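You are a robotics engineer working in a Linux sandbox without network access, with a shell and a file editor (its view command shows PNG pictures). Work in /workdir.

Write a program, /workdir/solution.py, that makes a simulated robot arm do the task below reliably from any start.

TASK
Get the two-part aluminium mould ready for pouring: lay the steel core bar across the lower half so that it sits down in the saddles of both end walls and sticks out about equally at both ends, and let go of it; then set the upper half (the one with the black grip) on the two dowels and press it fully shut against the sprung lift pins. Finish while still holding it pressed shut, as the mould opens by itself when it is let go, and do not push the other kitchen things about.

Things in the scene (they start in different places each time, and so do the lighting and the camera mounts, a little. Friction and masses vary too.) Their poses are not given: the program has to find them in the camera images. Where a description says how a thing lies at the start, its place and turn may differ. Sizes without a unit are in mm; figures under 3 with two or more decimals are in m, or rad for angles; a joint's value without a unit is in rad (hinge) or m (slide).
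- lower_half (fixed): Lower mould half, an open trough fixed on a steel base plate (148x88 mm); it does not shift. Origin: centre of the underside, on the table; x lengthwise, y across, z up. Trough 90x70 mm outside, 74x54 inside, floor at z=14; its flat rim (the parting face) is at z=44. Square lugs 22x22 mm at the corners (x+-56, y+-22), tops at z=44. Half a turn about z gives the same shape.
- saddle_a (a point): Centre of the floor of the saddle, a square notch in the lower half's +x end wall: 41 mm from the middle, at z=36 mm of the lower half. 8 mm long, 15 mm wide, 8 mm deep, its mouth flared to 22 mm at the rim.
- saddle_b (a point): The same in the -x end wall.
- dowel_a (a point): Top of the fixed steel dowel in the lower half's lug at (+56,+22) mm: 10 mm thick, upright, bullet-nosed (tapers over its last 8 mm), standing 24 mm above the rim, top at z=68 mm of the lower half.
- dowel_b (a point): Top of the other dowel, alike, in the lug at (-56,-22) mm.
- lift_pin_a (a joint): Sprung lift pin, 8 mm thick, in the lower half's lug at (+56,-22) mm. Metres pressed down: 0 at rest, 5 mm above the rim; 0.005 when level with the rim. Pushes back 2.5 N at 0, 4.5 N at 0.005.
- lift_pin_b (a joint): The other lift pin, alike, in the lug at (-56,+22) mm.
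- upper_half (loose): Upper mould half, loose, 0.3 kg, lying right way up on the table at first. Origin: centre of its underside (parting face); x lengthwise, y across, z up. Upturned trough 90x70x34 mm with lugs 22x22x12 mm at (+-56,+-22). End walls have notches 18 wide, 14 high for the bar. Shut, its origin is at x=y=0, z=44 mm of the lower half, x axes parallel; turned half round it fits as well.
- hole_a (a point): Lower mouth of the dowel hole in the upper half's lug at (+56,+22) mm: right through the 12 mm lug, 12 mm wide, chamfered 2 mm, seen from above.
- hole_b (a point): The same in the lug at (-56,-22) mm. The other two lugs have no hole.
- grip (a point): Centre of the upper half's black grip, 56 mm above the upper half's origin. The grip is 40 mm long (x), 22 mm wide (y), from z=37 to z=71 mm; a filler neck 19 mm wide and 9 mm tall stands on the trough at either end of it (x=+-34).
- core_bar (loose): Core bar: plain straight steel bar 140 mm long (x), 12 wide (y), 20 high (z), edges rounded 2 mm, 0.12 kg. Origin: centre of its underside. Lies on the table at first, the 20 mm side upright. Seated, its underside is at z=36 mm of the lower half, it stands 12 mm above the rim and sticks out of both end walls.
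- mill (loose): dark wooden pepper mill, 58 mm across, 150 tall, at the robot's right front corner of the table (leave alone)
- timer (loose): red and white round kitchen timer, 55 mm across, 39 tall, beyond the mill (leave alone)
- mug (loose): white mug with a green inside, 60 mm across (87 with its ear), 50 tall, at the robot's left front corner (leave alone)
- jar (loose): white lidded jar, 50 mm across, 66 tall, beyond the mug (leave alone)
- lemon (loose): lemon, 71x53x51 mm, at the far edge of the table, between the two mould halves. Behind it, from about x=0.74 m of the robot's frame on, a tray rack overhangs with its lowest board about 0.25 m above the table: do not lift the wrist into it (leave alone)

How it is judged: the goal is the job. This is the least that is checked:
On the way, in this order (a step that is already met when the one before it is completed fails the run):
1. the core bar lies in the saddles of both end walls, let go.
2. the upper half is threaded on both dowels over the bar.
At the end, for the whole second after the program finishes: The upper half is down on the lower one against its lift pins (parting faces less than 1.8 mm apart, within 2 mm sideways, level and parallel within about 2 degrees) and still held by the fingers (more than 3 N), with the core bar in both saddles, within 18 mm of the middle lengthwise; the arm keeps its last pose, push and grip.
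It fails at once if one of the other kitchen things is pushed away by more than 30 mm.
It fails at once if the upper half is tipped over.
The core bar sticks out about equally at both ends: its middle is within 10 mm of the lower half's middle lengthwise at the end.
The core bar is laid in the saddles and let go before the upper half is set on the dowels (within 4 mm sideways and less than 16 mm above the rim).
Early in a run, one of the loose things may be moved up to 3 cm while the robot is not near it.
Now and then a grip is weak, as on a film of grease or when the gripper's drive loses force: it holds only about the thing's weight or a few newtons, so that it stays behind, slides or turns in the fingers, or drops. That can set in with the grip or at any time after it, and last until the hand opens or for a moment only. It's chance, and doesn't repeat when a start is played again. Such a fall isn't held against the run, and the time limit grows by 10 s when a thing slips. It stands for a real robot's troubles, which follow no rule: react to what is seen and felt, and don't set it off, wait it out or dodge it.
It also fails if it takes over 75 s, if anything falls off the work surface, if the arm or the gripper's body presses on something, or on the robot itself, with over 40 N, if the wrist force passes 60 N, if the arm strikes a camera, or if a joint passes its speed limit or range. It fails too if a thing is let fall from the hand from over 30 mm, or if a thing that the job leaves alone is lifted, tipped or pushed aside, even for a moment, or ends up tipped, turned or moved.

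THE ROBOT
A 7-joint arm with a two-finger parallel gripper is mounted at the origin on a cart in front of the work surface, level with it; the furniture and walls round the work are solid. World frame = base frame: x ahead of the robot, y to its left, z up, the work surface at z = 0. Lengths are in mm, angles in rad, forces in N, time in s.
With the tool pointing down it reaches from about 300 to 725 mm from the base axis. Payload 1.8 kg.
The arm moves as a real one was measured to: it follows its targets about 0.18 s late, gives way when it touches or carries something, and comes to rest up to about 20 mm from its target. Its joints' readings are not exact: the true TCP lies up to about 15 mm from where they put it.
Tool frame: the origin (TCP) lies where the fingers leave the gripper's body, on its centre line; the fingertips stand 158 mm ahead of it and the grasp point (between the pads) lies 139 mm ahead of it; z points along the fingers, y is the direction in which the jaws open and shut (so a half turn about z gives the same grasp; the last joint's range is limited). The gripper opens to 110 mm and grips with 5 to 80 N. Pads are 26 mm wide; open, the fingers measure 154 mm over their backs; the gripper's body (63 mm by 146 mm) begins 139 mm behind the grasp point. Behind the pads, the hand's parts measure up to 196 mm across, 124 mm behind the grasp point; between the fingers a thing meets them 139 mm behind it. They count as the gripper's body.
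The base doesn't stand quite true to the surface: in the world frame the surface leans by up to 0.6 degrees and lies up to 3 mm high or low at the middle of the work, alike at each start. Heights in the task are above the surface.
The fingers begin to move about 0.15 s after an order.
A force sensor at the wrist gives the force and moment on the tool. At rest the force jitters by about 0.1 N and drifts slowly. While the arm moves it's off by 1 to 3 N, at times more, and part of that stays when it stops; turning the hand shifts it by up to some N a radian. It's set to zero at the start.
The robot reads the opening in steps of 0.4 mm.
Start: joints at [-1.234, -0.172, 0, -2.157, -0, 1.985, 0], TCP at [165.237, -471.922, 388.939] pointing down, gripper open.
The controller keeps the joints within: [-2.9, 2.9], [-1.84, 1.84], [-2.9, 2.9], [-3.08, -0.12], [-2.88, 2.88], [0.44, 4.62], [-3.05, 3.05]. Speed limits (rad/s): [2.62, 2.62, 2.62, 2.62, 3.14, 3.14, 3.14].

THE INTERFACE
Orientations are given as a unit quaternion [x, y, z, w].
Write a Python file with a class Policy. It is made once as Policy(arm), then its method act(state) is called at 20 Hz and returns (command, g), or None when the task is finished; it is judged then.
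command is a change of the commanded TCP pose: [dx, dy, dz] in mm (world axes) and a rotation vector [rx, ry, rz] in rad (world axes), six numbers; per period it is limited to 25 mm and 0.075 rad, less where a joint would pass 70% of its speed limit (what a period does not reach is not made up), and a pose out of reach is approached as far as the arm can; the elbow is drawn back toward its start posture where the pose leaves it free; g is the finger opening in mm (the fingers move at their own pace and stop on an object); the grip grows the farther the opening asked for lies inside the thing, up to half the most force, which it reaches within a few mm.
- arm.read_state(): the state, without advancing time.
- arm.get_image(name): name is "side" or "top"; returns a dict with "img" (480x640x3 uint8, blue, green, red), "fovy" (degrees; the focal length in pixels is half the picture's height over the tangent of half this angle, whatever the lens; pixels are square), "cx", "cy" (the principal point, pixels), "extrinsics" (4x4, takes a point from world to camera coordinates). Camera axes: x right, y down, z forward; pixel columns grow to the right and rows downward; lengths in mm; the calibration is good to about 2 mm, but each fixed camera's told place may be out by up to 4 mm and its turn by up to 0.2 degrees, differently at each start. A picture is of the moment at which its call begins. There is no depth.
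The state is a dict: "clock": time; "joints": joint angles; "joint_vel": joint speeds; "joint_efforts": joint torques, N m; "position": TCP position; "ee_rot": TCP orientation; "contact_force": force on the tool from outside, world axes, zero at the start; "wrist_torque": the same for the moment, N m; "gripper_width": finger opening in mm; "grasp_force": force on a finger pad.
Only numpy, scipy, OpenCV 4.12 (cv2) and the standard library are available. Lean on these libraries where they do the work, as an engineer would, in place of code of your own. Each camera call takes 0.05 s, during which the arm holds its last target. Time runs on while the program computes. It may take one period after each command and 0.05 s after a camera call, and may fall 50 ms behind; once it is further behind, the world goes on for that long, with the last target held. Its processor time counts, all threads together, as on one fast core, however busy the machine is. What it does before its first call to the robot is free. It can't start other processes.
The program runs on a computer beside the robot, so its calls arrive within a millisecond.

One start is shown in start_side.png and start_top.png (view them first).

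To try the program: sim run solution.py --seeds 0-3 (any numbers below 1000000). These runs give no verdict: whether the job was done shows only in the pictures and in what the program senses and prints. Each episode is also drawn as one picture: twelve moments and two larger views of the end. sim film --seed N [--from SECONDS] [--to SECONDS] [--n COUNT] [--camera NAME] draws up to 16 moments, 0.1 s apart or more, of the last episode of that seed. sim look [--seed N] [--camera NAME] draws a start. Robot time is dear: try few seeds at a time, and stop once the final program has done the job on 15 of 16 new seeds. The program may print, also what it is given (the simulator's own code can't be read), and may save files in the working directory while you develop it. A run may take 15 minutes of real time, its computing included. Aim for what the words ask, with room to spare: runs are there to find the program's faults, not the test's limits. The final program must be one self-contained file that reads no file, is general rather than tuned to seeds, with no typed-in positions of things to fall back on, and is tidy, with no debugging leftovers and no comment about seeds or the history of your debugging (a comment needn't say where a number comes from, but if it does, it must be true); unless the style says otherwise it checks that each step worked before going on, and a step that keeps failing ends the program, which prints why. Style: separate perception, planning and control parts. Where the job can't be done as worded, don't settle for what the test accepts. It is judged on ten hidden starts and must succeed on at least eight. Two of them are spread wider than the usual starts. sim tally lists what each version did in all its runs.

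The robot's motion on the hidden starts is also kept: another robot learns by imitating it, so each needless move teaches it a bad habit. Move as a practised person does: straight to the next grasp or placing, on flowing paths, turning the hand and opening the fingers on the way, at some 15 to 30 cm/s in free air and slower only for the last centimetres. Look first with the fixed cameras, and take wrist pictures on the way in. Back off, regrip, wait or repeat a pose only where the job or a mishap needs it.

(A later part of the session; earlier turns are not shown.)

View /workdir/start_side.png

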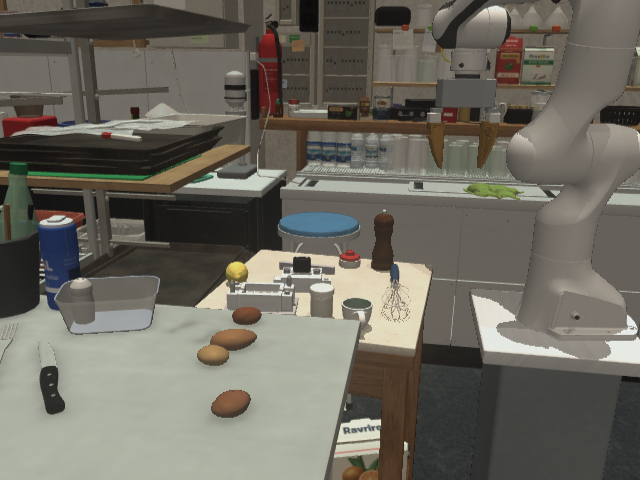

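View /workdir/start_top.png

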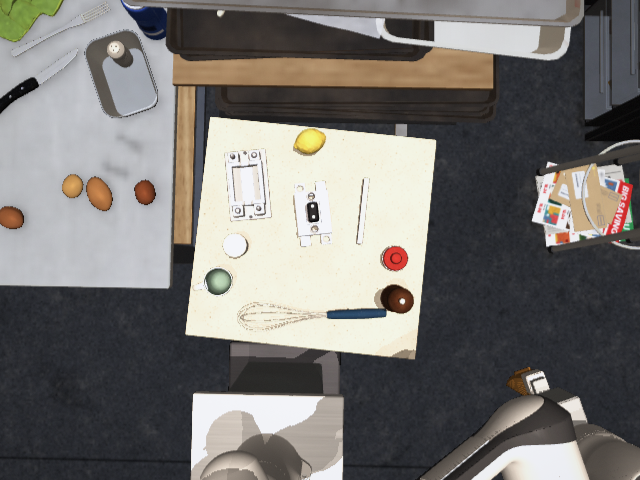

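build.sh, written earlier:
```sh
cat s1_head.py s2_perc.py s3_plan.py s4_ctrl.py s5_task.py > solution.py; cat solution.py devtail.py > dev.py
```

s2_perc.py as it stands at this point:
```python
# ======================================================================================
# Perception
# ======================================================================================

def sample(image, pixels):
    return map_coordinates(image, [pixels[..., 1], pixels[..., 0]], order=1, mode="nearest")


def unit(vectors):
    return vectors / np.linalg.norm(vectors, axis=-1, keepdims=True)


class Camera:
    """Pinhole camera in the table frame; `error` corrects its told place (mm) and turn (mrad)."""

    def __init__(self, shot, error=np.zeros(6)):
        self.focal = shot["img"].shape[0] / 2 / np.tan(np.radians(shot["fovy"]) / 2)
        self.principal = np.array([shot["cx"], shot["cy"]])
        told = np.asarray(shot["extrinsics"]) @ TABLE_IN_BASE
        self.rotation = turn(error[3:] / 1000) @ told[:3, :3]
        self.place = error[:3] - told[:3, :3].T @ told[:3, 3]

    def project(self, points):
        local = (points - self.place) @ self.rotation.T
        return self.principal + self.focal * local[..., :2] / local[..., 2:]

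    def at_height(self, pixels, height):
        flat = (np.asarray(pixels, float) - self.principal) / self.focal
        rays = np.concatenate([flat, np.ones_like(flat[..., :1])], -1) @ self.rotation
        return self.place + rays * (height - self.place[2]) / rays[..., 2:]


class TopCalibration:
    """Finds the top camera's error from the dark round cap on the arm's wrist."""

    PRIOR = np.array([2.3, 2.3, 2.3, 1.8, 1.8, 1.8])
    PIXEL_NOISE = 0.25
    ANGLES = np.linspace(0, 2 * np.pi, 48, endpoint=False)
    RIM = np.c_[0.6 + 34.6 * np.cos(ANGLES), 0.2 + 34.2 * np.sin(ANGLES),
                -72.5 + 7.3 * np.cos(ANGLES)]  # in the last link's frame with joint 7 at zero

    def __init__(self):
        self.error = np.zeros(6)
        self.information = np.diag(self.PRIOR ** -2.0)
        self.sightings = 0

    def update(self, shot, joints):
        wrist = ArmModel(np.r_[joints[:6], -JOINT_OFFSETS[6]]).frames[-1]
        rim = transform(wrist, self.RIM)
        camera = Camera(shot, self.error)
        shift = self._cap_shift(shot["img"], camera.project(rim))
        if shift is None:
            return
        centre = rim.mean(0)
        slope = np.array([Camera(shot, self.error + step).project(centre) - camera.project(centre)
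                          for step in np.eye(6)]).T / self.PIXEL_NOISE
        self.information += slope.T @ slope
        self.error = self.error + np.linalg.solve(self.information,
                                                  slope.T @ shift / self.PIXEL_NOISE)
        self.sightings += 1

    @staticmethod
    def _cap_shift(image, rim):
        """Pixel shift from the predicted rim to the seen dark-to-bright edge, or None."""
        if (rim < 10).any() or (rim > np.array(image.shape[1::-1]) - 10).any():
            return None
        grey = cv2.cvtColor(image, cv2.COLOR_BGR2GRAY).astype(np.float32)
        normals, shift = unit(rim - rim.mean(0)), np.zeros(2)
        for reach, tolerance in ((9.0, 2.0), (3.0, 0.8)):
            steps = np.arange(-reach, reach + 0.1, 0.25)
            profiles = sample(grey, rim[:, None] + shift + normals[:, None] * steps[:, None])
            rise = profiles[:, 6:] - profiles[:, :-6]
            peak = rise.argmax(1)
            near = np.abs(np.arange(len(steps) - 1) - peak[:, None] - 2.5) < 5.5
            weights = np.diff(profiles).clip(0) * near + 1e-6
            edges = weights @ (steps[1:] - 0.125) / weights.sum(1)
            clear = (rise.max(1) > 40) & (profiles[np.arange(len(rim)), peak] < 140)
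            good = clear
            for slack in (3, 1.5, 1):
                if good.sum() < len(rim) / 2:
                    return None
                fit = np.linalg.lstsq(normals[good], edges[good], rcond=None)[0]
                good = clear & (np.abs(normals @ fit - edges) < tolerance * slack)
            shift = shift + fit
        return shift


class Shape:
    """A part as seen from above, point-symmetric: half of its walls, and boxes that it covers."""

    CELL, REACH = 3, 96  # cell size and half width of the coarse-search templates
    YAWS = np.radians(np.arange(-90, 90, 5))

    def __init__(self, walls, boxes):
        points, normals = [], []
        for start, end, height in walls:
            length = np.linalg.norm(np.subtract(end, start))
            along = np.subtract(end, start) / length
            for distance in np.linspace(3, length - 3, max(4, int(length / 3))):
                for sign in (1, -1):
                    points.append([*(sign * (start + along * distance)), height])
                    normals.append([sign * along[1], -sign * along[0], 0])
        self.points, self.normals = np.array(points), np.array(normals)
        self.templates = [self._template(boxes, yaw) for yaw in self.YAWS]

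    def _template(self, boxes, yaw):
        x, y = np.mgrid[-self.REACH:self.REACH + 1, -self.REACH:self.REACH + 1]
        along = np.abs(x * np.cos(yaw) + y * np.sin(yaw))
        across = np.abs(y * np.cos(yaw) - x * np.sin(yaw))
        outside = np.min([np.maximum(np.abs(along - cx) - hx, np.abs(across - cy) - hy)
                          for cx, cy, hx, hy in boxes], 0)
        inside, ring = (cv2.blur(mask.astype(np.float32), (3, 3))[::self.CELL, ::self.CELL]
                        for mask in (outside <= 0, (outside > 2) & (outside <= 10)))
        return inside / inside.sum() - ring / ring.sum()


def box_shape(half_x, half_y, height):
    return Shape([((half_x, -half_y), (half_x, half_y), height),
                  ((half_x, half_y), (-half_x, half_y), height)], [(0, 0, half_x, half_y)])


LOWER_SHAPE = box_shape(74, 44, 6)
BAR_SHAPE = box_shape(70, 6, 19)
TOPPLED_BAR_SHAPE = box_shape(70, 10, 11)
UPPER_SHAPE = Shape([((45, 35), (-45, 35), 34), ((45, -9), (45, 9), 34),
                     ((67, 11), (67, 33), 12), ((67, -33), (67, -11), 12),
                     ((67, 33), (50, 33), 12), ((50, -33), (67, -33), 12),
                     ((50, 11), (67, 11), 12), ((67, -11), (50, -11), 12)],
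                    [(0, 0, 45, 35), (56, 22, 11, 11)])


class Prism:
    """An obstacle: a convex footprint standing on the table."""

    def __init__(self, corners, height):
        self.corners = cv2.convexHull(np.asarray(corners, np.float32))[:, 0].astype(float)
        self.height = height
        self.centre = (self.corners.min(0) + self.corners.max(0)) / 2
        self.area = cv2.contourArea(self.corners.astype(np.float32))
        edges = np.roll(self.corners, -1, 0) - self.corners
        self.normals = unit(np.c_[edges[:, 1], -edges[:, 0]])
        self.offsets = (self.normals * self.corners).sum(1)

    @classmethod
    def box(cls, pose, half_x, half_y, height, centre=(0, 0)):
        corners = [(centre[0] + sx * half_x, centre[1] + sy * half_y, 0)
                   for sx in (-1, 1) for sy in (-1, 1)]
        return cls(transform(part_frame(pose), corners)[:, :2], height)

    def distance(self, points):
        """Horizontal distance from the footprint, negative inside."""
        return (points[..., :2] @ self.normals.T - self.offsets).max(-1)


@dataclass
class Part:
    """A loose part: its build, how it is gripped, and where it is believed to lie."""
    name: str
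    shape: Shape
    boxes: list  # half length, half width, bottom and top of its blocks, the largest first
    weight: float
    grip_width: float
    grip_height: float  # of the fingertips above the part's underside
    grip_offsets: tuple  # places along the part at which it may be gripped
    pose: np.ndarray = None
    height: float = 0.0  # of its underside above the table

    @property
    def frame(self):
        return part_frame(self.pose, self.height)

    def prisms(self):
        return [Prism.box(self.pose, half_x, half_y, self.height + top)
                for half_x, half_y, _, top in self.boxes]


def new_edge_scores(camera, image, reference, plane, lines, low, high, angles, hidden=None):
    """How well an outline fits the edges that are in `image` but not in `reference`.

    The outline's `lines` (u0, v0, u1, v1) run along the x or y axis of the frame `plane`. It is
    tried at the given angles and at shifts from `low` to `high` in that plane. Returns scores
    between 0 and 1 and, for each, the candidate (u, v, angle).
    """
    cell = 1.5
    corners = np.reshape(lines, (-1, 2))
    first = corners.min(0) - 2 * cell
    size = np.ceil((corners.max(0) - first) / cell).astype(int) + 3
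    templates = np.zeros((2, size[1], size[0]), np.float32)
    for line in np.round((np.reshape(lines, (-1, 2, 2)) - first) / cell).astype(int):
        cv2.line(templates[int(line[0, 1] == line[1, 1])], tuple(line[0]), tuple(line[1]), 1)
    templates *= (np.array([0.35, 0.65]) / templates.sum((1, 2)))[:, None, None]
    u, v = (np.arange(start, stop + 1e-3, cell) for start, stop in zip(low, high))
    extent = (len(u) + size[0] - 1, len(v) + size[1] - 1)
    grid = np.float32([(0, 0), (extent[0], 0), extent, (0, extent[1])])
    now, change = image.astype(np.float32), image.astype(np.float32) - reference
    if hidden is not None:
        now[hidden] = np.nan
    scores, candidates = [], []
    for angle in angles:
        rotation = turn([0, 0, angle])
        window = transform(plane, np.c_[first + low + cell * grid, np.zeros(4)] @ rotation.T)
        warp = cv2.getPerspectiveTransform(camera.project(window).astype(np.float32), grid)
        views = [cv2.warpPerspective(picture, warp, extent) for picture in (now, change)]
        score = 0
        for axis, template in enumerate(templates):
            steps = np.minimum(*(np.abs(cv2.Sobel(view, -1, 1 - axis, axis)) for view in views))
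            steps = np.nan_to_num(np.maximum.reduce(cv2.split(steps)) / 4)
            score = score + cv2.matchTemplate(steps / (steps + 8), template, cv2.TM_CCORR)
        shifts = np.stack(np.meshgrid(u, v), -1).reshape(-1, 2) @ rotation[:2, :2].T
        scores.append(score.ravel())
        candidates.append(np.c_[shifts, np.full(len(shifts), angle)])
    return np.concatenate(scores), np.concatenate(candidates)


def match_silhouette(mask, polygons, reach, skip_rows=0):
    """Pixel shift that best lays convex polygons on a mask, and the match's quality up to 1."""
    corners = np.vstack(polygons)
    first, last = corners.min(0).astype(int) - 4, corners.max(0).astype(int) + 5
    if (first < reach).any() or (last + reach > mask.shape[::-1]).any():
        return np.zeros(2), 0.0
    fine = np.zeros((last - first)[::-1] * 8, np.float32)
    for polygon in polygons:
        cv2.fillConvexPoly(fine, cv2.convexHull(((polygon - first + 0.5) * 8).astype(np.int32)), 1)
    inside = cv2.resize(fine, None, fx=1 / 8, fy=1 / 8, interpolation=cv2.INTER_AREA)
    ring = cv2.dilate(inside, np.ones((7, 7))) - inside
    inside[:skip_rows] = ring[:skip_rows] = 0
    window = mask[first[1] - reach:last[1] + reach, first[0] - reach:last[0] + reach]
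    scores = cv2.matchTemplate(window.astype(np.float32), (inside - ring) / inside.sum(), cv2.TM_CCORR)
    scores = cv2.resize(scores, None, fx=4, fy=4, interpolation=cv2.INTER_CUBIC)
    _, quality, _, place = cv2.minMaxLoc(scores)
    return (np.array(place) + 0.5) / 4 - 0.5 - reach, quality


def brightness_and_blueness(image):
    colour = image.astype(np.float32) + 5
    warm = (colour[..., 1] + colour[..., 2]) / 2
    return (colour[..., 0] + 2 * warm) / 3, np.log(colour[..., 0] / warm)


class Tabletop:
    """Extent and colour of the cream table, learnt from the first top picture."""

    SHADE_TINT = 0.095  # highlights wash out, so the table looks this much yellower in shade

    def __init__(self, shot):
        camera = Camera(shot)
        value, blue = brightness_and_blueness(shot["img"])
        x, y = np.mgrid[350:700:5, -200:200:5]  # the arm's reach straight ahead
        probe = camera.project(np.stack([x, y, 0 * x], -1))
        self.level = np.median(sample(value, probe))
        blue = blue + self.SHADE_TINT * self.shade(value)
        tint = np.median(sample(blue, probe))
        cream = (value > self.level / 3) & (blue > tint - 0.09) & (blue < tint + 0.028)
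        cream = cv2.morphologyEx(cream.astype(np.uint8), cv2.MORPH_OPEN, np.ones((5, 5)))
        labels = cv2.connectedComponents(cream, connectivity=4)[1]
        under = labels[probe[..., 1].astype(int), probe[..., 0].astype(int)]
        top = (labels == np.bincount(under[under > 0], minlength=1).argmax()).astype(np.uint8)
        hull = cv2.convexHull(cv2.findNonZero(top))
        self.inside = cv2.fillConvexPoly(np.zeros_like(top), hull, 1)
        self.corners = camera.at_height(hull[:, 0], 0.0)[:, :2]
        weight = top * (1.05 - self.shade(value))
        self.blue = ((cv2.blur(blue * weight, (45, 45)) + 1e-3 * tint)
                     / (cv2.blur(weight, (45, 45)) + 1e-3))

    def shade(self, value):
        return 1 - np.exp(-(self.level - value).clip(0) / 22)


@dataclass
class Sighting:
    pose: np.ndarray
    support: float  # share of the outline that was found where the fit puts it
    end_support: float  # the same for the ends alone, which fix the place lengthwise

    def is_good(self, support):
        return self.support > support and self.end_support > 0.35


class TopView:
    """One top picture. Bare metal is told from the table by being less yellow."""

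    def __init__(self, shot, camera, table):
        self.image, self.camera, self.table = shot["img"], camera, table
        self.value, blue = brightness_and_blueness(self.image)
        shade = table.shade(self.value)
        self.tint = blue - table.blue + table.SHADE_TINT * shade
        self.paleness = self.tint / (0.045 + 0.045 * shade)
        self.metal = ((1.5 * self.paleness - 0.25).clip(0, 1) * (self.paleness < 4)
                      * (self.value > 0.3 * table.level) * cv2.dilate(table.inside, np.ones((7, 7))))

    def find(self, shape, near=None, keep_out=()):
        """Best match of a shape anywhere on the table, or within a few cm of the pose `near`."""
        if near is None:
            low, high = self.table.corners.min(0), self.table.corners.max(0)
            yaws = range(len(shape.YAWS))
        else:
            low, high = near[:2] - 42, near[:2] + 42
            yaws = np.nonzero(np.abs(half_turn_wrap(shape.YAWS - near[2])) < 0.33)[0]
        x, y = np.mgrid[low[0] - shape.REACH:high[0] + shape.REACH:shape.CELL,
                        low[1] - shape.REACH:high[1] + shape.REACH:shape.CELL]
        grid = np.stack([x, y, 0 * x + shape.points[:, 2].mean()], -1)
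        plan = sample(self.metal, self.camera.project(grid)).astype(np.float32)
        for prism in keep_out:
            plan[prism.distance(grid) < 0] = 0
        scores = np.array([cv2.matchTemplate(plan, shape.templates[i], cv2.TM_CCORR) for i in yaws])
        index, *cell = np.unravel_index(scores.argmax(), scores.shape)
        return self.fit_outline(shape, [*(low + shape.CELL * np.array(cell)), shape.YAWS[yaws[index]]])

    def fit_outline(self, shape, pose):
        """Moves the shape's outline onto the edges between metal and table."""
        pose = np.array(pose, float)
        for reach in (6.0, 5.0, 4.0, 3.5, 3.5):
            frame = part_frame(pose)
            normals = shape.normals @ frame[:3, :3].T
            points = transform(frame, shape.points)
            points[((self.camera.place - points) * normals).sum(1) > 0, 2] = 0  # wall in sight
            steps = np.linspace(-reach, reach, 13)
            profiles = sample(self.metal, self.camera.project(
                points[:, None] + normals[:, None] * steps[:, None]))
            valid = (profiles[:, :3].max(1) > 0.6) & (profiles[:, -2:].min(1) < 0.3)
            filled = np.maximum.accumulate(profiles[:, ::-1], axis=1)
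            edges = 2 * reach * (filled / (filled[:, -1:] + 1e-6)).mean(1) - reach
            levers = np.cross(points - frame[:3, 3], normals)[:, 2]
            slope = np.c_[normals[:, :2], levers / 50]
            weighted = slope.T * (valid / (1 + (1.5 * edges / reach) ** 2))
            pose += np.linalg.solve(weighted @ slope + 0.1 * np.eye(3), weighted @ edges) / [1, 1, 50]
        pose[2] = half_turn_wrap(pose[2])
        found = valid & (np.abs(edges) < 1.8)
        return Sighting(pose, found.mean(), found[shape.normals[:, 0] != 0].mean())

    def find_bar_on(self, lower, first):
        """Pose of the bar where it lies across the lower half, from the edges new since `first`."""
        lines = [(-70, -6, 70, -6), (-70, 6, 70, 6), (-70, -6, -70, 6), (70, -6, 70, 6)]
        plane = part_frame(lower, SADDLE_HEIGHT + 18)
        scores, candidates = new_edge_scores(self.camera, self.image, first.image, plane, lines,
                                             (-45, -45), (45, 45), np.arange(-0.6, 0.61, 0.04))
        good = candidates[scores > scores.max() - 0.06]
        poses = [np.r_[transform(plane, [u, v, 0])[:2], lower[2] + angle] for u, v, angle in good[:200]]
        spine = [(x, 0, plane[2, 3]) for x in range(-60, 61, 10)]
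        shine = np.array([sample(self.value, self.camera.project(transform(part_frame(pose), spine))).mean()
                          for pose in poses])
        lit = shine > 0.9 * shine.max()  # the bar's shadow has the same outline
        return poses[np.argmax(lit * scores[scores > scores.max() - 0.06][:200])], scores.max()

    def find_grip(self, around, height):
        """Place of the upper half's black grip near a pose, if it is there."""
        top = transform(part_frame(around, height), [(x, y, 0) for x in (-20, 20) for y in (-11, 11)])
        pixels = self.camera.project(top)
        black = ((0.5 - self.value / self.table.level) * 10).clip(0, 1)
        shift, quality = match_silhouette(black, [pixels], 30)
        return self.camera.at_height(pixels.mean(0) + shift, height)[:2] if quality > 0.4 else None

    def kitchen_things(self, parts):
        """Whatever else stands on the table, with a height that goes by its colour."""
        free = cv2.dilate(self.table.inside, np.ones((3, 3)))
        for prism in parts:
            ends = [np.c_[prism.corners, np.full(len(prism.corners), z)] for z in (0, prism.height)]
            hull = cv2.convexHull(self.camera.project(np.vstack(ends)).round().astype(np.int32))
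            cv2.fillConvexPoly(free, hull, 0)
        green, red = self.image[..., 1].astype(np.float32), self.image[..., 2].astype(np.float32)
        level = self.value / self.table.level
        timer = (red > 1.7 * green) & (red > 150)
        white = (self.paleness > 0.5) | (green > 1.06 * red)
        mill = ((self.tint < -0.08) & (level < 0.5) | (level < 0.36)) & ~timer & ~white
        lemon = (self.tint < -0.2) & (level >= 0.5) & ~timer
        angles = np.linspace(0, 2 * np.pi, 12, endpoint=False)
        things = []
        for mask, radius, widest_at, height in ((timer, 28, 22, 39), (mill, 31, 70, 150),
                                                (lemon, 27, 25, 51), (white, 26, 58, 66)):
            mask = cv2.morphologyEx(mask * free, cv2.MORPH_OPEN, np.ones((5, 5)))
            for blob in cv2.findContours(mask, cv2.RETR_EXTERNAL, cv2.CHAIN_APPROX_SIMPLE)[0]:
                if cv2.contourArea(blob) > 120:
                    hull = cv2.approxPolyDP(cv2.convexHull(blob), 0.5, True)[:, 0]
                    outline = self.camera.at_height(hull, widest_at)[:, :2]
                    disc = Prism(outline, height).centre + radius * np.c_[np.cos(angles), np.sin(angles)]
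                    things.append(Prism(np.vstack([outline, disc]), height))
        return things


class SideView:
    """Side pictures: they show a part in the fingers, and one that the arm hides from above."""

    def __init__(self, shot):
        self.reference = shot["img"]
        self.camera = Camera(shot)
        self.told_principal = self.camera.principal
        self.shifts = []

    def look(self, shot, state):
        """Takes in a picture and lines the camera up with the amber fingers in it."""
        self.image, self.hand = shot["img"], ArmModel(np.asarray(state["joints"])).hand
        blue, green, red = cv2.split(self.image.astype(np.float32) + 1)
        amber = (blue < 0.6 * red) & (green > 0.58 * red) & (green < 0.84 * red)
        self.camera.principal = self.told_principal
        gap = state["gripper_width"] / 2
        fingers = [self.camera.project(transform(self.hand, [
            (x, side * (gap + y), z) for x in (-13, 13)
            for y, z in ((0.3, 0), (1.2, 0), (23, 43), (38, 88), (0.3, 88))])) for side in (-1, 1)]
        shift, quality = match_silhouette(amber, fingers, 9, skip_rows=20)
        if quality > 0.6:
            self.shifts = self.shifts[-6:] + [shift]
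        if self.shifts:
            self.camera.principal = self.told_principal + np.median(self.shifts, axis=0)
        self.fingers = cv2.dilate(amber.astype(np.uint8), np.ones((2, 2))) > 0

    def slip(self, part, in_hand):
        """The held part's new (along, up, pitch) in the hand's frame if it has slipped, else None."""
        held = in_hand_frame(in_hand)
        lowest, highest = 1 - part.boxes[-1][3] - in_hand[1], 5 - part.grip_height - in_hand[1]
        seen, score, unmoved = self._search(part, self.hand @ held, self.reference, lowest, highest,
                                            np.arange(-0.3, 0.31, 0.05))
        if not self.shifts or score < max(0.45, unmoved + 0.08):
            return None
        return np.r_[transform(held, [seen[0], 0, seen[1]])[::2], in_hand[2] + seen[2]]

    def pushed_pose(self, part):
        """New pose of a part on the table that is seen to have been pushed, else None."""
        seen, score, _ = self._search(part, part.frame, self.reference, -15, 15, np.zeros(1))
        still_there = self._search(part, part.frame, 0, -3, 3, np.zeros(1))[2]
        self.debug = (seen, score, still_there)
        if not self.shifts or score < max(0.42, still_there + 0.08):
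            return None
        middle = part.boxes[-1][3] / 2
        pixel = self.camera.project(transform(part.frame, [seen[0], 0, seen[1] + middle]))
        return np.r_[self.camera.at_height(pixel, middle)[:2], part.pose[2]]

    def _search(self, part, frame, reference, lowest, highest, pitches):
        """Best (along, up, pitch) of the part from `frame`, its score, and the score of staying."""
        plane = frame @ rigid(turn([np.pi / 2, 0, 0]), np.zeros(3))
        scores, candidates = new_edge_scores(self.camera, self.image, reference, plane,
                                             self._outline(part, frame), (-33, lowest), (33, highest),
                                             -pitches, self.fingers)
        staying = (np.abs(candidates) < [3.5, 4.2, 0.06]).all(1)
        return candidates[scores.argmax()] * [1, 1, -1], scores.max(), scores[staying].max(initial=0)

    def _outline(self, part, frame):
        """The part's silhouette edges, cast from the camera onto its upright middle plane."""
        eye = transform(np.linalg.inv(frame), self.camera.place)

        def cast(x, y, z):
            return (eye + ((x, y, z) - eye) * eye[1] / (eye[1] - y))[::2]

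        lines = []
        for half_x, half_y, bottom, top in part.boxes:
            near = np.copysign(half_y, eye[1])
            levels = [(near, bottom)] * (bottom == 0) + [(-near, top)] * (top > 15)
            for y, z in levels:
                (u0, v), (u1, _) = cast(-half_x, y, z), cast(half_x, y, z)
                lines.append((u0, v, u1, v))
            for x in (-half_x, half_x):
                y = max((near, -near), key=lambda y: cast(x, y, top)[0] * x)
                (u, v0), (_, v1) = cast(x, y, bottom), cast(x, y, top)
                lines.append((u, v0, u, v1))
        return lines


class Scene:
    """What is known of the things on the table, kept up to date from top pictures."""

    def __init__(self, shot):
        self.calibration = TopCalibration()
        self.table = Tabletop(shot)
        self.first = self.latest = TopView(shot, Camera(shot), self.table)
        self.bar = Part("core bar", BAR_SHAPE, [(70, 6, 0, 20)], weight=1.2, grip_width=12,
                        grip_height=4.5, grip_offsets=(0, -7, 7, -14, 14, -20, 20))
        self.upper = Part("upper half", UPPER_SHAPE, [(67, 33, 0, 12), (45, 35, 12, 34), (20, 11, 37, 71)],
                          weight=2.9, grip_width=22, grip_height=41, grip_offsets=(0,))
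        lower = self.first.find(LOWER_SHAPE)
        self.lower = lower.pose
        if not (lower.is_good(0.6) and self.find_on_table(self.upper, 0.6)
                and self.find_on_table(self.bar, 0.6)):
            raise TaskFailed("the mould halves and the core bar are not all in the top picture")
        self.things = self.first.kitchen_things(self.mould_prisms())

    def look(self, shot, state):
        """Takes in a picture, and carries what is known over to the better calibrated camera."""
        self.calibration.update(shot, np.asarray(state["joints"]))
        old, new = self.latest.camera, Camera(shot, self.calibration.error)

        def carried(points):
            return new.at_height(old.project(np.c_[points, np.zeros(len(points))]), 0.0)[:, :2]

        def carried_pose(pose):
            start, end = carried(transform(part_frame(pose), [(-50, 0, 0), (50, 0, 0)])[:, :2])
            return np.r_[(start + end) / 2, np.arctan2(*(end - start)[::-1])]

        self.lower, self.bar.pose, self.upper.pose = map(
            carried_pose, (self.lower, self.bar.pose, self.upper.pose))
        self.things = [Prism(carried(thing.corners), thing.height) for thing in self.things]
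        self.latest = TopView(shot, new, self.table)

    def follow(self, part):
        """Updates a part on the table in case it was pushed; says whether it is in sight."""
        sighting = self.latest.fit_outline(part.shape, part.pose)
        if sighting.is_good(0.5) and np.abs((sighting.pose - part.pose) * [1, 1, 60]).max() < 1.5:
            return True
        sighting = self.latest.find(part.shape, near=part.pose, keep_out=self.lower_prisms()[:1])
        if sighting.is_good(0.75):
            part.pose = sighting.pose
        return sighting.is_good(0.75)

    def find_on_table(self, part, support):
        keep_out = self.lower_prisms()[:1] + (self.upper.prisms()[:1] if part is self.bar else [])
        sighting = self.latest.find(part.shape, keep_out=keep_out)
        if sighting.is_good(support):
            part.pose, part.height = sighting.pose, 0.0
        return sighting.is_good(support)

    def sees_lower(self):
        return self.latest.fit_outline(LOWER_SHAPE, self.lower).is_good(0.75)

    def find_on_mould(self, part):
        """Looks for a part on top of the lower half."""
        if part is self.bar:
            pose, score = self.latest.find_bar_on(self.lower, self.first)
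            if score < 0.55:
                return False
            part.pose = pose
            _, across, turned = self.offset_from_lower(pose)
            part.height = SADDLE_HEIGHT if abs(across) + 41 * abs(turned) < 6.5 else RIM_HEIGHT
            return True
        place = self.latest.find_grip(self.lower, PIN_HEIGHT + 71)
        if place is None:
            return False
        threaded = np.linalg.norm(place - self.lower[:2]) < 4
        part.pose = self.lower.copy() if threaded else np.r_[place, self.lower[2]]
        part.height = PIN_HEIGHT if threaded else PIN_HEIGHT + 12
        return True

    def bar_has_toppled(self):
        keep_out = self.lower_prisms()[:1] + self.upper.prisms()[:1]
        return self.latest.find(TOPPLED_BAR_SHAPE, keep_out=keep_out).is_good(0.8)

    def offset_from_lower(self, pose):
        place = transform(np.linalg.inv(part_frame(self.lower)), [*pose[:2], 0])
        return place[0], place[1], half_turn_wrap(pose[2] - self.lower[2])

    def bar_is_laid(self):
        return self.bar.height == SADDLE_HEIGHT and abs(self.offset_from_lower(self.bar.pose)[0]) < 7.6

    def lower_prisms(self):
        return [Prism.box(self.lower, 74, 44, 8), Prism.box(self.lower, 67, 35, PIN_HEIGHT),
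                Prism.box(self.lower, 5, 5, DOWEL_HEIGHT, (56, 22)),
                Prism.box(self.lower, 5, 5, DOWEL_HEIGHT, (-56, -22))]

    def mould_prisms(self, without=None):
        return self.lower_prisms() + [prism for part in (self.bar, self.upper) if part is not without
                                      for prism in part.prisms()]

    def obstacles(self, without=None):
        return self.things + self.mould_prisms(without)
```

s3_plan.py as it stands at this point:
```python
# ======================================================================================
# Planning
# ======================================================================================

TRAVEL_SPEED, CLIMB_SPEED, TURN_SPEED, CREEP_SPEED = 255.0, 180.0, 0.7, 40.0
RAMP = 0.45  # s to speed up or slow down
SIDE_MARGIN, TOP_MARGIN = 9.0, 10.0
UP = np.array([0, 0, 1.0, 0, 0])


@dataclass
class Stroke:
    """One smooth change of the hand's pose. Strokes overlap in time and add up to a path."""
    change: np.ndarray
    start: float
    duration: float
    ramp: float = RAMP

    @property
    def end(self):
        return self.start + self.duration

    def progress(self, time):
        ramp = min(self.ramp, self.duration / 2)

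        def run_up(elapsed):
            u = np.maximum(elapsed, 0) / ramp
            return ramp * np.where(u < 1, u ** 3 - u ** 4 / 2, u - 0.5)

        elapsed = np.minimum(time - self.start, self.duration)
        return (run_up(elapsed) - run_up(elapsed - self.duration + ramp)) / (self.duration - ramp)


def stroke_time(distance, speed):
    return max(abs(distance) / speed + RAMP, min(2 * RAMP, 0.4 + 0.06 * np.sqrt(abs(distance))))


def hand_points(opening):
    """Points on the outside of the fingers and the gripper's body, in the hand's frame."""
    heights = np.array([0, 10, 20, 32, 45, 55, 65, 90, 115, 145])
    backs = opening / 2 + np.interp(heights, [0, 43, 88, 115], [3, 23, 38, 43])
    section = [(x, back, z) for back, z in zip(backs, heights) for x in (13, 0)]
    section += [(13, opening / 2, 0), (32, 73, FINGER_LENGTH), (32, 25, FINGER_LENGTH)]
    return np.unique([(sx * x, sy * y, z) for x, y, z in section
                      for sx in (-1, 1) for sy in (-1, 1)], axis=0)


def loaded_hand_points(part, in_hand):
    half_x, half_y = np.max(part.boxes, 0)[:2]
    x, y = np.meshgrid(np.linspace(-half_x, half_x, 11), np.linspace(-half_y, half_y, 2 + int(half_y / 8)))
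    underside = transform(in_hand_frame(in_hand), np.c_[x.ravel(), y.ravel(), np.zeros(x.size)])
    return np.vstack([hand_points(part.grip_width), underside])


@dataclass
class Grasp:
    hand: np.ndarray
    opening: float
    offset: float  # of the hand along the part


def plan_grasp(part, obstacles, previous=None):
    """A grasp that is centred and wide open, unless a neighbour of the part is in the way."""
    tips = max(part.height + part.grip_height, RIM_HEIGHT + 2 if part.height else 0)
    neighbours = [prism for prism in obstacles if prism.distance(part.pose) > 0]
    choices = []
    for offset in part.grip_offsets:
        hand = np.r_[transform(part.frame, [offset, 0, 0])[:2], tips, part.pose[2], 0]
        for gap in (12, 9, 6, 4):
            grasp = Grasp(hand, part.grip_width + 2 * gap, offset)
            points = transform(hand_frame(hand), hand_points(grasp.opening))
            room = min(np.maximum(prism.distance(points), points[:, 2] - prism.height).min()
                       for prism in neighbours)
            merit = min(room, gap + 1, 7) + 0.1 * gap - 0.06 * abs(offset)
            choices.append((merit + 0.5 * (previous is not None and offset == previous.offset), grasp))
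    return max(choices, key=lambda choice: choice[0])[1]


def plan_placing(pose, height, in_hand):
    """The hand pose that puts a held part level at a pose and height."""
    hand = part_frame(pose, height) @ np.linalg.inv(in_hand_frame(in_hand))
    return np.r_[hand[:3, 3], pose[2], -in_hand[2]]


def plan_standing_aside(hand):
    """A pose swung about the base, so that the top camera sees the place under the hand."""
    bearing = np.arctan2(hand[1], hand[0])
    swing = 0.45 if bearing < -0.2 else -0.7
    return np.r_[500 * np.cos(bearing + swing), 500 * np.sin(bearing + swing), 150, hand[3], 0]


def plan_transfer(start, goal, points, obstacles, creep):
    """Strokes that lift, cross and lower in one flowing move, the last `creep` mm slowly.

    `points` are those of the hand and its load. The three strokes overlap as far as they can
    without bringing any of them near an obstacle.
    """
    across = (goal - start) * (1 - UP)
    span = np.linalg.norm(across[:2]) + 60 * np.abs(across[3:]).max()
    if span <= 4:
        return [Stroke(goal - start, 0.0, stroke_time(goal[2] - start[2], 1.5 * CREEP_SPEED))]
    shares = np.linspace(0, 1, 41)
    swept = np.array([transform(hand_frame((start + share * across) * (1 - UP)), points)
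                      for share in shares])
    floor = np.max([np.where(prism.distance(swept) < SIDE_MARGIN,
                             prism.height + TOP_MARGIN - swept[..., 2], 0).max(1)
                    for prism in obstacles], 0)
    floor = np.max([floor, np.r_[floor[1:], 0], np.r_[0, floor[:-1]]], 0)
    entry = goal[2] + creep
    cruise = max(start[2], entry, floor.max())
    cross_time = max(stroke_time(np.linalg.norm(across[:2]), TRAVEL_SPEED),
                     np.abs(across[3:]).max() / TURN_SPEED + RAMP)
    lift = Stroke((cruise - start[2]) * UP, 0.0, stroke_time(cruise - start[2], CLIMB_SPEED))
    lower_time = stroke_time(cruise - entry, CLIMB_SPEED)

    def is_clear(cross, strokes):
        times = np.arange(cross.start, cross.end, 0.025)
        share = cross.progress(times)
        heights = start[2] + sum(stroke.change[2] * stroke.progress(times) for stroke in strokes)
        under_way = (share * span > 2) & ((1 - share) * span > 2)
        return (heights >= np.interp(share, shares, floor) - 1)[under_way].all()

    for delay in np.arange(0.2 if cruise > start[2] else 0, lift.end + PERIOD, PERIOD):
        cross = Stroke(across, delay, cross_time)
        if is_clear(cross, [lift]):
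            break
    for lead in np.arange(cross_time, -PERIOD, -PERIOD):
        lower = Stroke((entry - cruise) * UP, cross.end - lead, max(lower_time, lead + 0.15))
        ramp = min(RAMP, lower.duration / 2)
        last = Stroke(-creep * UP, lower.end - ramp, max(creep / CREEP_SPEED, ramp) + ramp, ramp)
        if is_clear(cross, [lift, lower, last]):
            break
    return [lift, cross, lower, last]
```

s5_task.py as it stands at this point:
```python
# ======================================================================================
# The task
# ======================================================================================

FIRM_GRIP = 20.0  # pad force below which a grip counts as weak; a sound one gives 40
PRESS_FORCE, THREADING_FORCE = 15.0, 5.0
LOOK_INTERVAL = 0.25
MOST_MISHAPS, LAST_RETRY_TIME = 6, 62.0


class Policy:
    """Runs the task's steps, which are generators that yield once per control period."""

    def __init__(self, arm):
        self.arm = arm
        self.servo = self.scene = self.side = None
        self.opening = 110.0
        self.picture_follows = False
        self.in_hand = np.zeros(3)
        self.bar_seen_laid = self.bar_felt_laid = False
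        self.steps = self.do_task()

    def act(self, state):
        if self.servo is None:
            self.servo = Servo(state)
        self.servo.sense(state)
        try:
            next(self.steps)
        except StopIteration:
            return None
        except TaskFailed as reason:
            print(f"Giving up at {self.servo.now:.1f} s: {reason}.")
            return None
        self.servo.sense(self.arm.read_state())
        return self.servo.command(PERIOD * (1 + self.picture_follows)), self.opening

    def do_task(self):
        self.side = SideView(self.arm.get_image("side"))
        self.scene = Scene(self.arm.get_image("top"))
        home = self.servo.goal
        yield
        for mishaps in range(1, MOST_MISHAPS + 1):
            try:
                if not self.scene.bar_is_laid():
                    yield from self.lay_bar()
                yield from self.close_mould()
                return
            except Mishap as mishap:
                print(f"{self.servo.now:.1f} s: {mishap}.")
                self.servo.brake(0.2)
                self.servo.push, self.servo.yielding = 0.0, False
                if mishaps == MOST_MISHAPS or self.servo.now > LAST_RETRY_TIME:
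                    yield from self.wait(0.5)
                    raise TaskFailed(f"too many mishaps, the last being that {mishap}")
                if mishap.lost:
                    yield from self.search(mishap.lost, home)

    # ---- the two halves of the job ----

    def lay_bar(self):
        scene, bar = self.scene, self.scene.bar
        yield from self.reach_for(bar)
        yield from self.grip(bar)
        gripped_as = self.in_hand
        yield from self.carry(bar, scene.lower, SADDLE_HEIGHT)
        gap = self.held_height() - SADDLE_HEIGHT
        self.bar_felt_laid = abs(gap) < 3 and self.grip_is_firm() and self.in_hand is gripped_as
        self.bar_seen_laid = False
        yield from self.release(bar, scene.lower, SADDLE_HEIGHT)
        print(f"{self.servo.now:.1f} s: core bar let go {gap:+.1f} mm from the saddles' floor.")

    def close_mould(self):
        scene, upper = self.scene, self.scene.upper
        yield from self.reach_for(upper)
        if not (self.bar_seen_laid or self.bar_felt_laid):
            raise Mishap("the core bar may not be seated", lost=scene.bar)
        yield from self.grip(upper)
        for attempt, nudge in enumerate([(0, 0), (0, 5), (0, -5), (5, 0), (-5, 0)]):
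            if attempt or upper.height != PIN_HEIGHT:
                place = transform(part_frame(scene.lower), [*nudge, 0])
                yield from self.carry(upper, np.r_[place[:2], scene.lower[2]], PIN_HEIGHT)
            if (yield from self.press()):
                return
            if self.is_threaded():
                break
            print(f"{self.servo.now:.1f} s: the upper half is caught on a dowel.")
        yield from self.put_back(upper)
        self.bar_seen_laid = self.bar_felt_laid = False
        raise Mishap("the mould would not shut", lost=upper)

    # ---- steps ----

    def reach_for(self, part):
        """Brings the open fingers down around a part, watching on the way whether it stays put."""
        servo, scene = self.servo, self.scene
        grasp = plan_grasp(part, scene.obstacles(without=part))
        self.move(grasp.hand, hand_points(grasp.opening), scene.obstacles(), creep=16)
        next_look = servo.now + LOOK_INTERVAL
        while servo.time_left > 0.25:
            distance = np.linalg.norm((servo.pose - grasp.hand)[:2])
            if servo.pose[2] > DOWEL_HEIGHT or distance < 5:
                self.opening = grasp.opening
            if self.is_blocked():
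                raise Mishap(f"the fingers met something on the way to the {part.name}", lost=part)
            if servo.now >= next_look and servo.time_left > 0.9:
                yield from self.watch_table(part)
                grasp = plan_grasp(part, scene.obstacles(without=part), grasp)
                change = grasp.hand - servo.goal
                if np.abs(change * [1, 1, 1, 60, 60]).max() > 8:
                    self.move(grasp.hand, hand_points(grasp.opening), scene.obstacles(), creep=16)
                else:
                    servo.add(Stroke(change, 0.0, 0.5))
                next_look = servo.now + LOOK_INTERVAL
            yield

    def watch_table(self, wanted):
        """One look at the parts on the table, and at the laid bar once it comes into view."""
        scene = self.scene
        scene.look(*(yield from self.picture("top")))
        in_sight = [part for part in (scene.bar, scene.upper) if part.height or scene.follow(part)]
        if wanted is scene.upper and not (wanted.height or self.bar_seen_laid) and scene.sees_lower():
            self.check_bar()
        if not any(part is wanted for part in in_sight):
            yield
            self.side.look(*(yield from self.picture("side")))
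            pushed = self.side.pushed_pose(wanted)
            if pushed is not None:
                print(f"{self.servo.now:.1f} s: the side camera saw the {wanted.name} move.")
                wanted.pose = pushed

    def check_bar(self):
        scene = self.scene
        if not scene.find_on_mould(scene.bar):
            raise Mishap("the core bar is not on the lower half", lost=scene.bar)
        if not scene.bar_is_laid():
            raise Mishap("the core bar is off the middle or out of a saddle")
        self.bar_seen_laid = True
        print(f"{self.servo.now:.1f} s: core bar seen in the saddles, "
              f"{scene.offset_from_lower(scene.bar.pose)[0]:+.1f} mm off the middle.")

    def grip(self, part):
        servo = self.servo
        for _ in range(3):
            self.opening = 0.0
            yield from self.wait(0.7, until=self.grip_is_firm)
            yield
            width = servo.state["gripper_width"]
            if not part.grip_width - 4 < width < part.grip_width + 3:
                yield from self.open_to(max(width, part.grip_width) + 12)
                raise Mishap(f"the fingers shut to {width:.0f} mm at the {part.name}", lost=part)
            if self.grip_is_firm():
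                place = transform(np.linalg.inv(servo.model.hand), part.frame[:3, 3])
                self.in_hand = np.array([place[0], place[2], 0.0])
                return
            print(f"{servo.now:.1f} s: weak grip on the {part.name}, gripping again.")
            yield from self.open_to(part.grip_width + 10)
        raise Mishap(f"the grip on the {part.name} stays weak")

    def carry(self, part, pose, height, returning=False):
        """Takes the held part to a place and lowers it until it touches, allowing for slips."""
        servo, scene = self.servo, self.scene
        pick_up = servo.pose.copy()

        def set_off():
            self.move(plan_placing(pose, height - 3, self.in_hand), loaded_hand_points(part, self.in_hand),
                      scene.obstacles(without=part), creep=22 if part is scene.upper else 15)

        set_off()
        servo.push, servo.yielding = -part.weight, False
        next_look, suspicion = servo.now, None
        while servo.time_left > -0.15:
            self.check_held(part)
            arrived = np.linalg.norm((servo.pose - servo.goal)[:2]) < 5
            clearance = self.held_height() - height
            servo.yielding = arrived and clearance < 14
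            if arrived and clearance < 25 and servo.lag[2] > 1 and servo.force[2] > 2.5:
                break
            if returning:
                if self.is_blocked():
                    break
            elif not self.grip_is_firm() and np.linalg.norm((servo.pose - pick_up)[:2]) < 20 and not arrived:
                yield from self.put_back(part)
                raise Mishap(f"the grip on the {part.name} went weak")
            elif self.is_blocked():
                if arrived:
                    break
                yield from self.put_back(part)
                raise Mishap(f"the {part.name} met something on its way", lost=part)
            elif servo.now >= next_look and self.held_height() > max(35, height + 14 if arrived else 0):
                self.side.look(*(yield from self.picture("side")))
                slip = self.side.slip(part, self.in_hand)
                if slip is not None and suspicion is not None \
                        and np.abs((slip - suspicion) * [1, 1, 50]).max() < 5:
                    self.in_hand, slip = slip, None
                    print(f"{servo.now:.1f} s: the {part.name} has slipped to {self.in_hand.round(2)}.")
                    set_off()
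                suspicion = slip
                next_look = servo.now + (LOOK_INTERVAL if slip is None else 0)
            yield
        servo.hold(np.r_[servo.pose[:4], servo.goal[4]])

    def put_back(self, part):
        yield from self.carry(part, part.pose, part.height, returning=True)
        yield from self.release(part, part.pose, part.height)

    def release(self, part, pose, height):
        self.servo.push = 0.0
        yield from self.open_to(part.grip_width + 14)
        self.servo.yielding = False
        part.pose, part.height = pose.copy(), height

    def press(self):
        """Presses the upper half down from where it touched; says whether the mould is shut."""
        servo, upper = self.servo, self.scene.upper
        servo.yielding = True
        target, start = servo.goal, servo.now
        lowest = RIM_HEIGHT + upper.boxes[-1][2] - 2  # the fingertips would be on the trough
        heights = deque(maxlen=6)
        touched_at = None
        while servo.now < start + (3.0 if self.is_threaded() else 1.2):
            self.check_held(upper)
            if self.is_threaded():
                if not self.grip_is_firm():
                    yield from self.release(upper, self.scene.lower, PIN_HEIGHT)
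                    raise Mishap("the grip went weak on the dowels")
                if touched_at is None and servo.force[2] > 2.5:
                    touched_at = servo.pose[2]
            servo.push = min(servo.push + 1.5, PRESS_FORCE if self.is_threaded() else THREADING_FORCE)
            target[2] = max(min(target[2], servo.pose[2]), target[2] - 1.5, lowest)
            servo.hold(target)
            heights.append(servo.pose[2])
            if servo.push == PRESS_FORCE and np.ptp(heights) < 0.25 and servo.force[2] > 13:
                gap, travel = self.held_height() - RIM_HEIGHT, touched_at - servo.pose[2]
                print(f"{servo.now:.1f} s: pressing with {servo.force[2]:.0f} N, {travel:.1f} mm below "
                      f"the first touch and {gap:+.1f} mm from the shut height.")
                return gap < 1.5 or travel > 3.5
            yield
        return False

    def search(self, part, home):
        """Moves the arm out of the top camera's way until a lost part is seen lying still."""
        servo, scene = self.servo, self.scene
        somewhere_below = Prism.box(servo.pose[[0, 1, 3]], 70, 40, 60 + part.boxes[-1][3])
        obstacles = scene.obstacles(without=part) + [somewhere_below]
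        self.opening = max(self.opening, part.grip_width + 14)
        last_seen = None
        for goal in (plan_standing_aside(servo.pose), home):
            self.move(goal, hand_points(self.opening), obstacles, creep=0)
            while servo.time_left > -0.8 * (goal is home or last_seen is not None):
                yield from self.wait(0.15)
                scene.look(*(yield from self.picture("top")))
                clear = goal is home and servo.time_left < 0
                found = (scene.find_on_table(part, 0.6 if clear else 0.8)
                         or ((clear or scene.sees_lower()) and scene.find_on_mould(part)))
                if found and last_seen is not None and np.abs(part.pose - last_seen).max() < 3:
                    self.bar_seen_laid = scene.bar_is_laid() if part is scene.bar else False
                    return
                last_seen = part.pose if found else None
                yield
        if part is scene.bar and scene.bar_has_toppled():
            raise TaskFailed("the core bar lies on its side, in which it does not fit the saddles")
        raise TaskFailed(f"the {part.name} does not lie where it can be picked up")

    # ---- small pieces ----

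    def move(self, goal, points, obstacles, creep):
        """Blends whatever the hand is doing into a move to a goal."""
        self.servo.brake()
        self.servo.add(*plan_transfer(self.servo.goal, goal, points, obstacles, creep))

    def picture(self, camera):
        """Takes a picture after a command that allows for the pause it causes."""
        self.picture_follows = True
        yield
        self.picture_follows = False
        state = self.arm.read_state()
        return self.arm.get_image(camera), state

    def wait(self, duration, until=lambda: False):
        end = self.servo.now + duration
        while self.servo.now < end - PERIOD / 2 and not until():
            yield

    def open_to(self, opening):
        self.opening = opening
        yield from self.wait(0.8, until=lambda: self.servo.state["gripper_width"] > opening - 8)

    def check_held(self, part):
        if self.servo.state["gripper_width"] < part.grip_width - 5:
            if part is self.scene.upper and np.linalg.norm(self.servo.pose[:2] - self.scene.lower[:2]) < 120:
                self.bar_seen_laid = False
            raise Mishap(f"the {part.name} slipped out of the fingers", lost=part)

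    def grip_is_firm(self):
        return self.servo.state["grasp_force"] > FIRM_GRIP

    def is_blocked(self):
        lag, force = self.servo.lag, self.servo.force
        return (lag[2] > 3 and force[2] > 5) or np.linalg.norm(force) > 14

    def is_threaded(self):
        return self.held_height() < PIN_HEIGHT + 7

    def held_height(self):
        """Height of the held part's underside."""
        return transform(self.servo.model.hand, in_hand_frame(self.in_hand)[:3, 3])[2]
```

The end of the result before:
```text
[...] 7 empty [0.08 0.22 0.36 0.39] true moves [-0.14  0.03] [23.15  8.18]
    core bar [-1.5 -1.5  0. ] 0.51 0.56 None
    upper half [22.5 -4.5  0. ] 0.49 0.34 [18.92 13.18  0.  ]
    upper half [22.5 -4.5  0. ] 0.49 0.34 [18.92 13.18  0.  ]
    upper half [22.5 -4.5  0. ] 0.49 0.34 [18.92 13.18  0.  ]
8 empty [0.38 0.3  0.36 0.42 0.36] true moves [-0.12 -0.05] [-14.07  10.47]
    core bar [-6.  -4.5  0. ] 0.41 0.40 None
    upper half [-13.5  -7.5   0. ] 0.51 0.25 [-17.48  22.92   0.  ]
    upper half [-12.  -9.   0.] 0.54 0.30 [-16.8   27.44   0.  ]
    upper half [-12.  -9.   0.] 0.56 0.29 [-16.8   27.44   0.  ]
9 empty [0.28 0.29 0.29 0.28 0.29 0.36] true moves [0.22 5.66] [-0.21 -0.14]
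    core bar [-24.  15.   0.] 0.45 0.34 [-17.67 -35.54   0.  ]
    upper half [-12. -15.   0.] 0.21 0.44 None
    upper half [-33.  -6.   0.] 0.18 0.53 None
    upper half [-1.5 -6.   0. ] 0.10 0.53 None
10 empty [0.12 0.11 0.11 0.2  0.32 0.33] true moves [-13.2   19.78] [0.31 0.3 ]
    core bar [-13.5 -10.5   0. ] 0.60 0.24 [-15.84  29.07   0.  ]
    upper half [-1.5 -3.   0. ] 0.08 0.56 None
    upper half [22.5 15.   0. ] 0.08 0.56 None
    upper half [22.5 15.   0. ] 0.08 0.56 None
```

```bash
cd /workdir; python3 - <<'E'
s=open('s2_perc.py').read()
a=s.index("    def pushed_pose");b=s.index("    def _search")
s=s[:a]+'''    def has_moved(self, part):
        """Whether a part on the table shows up more clearly somewhere else than where it was."""
        seen, score, _ = self._search(part, part.frame, self.reference, -15, 15, np.zeros(1))
        still_there = self._search(part, part.frame, 0, -3, 3, np.zeros(1))[2]
        return bool(self.shifts) and np.abs(seen).max() > 5 and score > max(0.44, still_there + 0.1)

'''+s[b:]
open('s2_perc.py','w').write(s)
s=open('s3_plan.py').read()
a=s.index("def plan_standing_aside");b=s.index("def plan_transfer")
s=s[:a]+'''def plan_standing_aside(hand, place):
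    """A hand pose swung about the base so that the top camera sees a place.

    The wrist hides much more on the arm's left than on its right.
    """
    bearing = np.arctan2(place[1], place[0])
    hand_is_right = np.arctan2(hand[1], hand[0]) < bearing - 0.15
    bearing += 0.45 if bearing < -0.15 and not hand_is_right else -0.7
    return np.r_[500 * np.cos(bearing), 500 * np.sin(bearing), max(hand[2], 110), hand[3], 0]


'''+s[b:]
open('s3_plan.py','w').write(s)
s=open('s5_task.py').read()
a=s.index("            pushed = self.side");b=s.index("    def check_bar")
s=s[:a]+'''            if self.side.has_moved(wanted):
                raise Mishap(f"the {wanted.name} has moved while hidden from above", lost=wanted)

'''+s[b:]
s=s.replace('''        somewhere_below = Prism.box(servo.pose[[0, 1, 3]], 70, 40, 60 + part.boxes[-1][3])
        obstacles = scene.obstacles(without=part) + [somewhere_below]
''','''        somewhere_there = Prism.box(part.pose, 90, 50, part.height + part.boxes[-1][3])
        obstacles = scene.obstacles(without=part) + [somewhere_there]
''').replace("plan_standing_aside(servo.pose)","plan_standing_aside(servo.pose, part.pose)")
a=s.index("            if part is self.scene.upper and np.linalg");b=s.index("            raise Mishap(f\"the {part.name} slipped out")
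s=s[:a]+'''            part.pose, part.height = self.servo.pose[[0, 1, 3]], np.clip(self.held_height(), 1, 60)
'''+s[b:]
open('s5_task.py','w').write(s)
E
sh build.sh; sim run dev.py --seeds 7-9; sim run dev.py --seeds 14
```

```text
seed 7: ran (12.7 s)
  peaks (forces smoothed over 0.04 s; joint_speed as a share of its limit): {'wrist_N': 15.79, 'joint_speed': 0.25}
  printed:
    5.8 s: core bar let go -0.0 mm from the saddles' floor.
    7.4 s: core bar seen in the saddles, +1.5 mm off the middle.
    11.4 s: pressing with 19 N, 5.2 mm below the first touch and -0.8 mm from the shut height.
    log r11
seed 8: ran (15.8 s)
  peaks (forces smoothed over 0.04 s; joint_speed as a share of its limit): {'wrist_N': 19.35, 'joint_speed': 0.33}
  printed:
    6.2 s: core bar let go +0.1 mm from the saddles' floor.
    10.4 s: the grip on the upper half went weak.
    14.5 s: pressing with 20 N, 5.4 mm below the first touch and -0.8 mm from the shut height.
    log r13
seed 9: ran (12.95 s)
  peaks (forces smoothed over 0.04 s; joint_speed as a share of its limit): {'wrist_N': 16.62, 'joint_speed': 0.34}
  printed:
    6.0 s: core bar let go -0.1 mm from the saddles' floor.
    7.4 s: core bar seen in the saddles, +0.0 mm off the middle.
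    11.7 s: pressing with 19 N, 5.2 mm below the first touch and -0.8 mm from the shut height.
    log r12
seed 7 drawn, picture: /workdir/pics/film_35_7.png
seed 8 drawn, picture: /workdir/pics/film_35_8.png
seed 9 drawn, picture: /workdir/pics/film_35_9.png
3 run
seed 14: ran (14.9 s)
  peaks (forces smoothed over 0.04 s; joint_speed as a share of its limit): {'wrist_N': 18.71, 'joint_speed': 0.3}
  printed:
    6.8 s: core bar let go -0.1 mm from the saddles' floor.
    8.2 s: core bar seen in the saddles, +1.5 mm off the middle.
    13.6 s: pressing with 20 N, 5.3 mm below the first touch and -0.7 mm from the shut height.
    log r14
seed 14 drawn, picture: /workdir/pics/film_36_14.png
1 run
```

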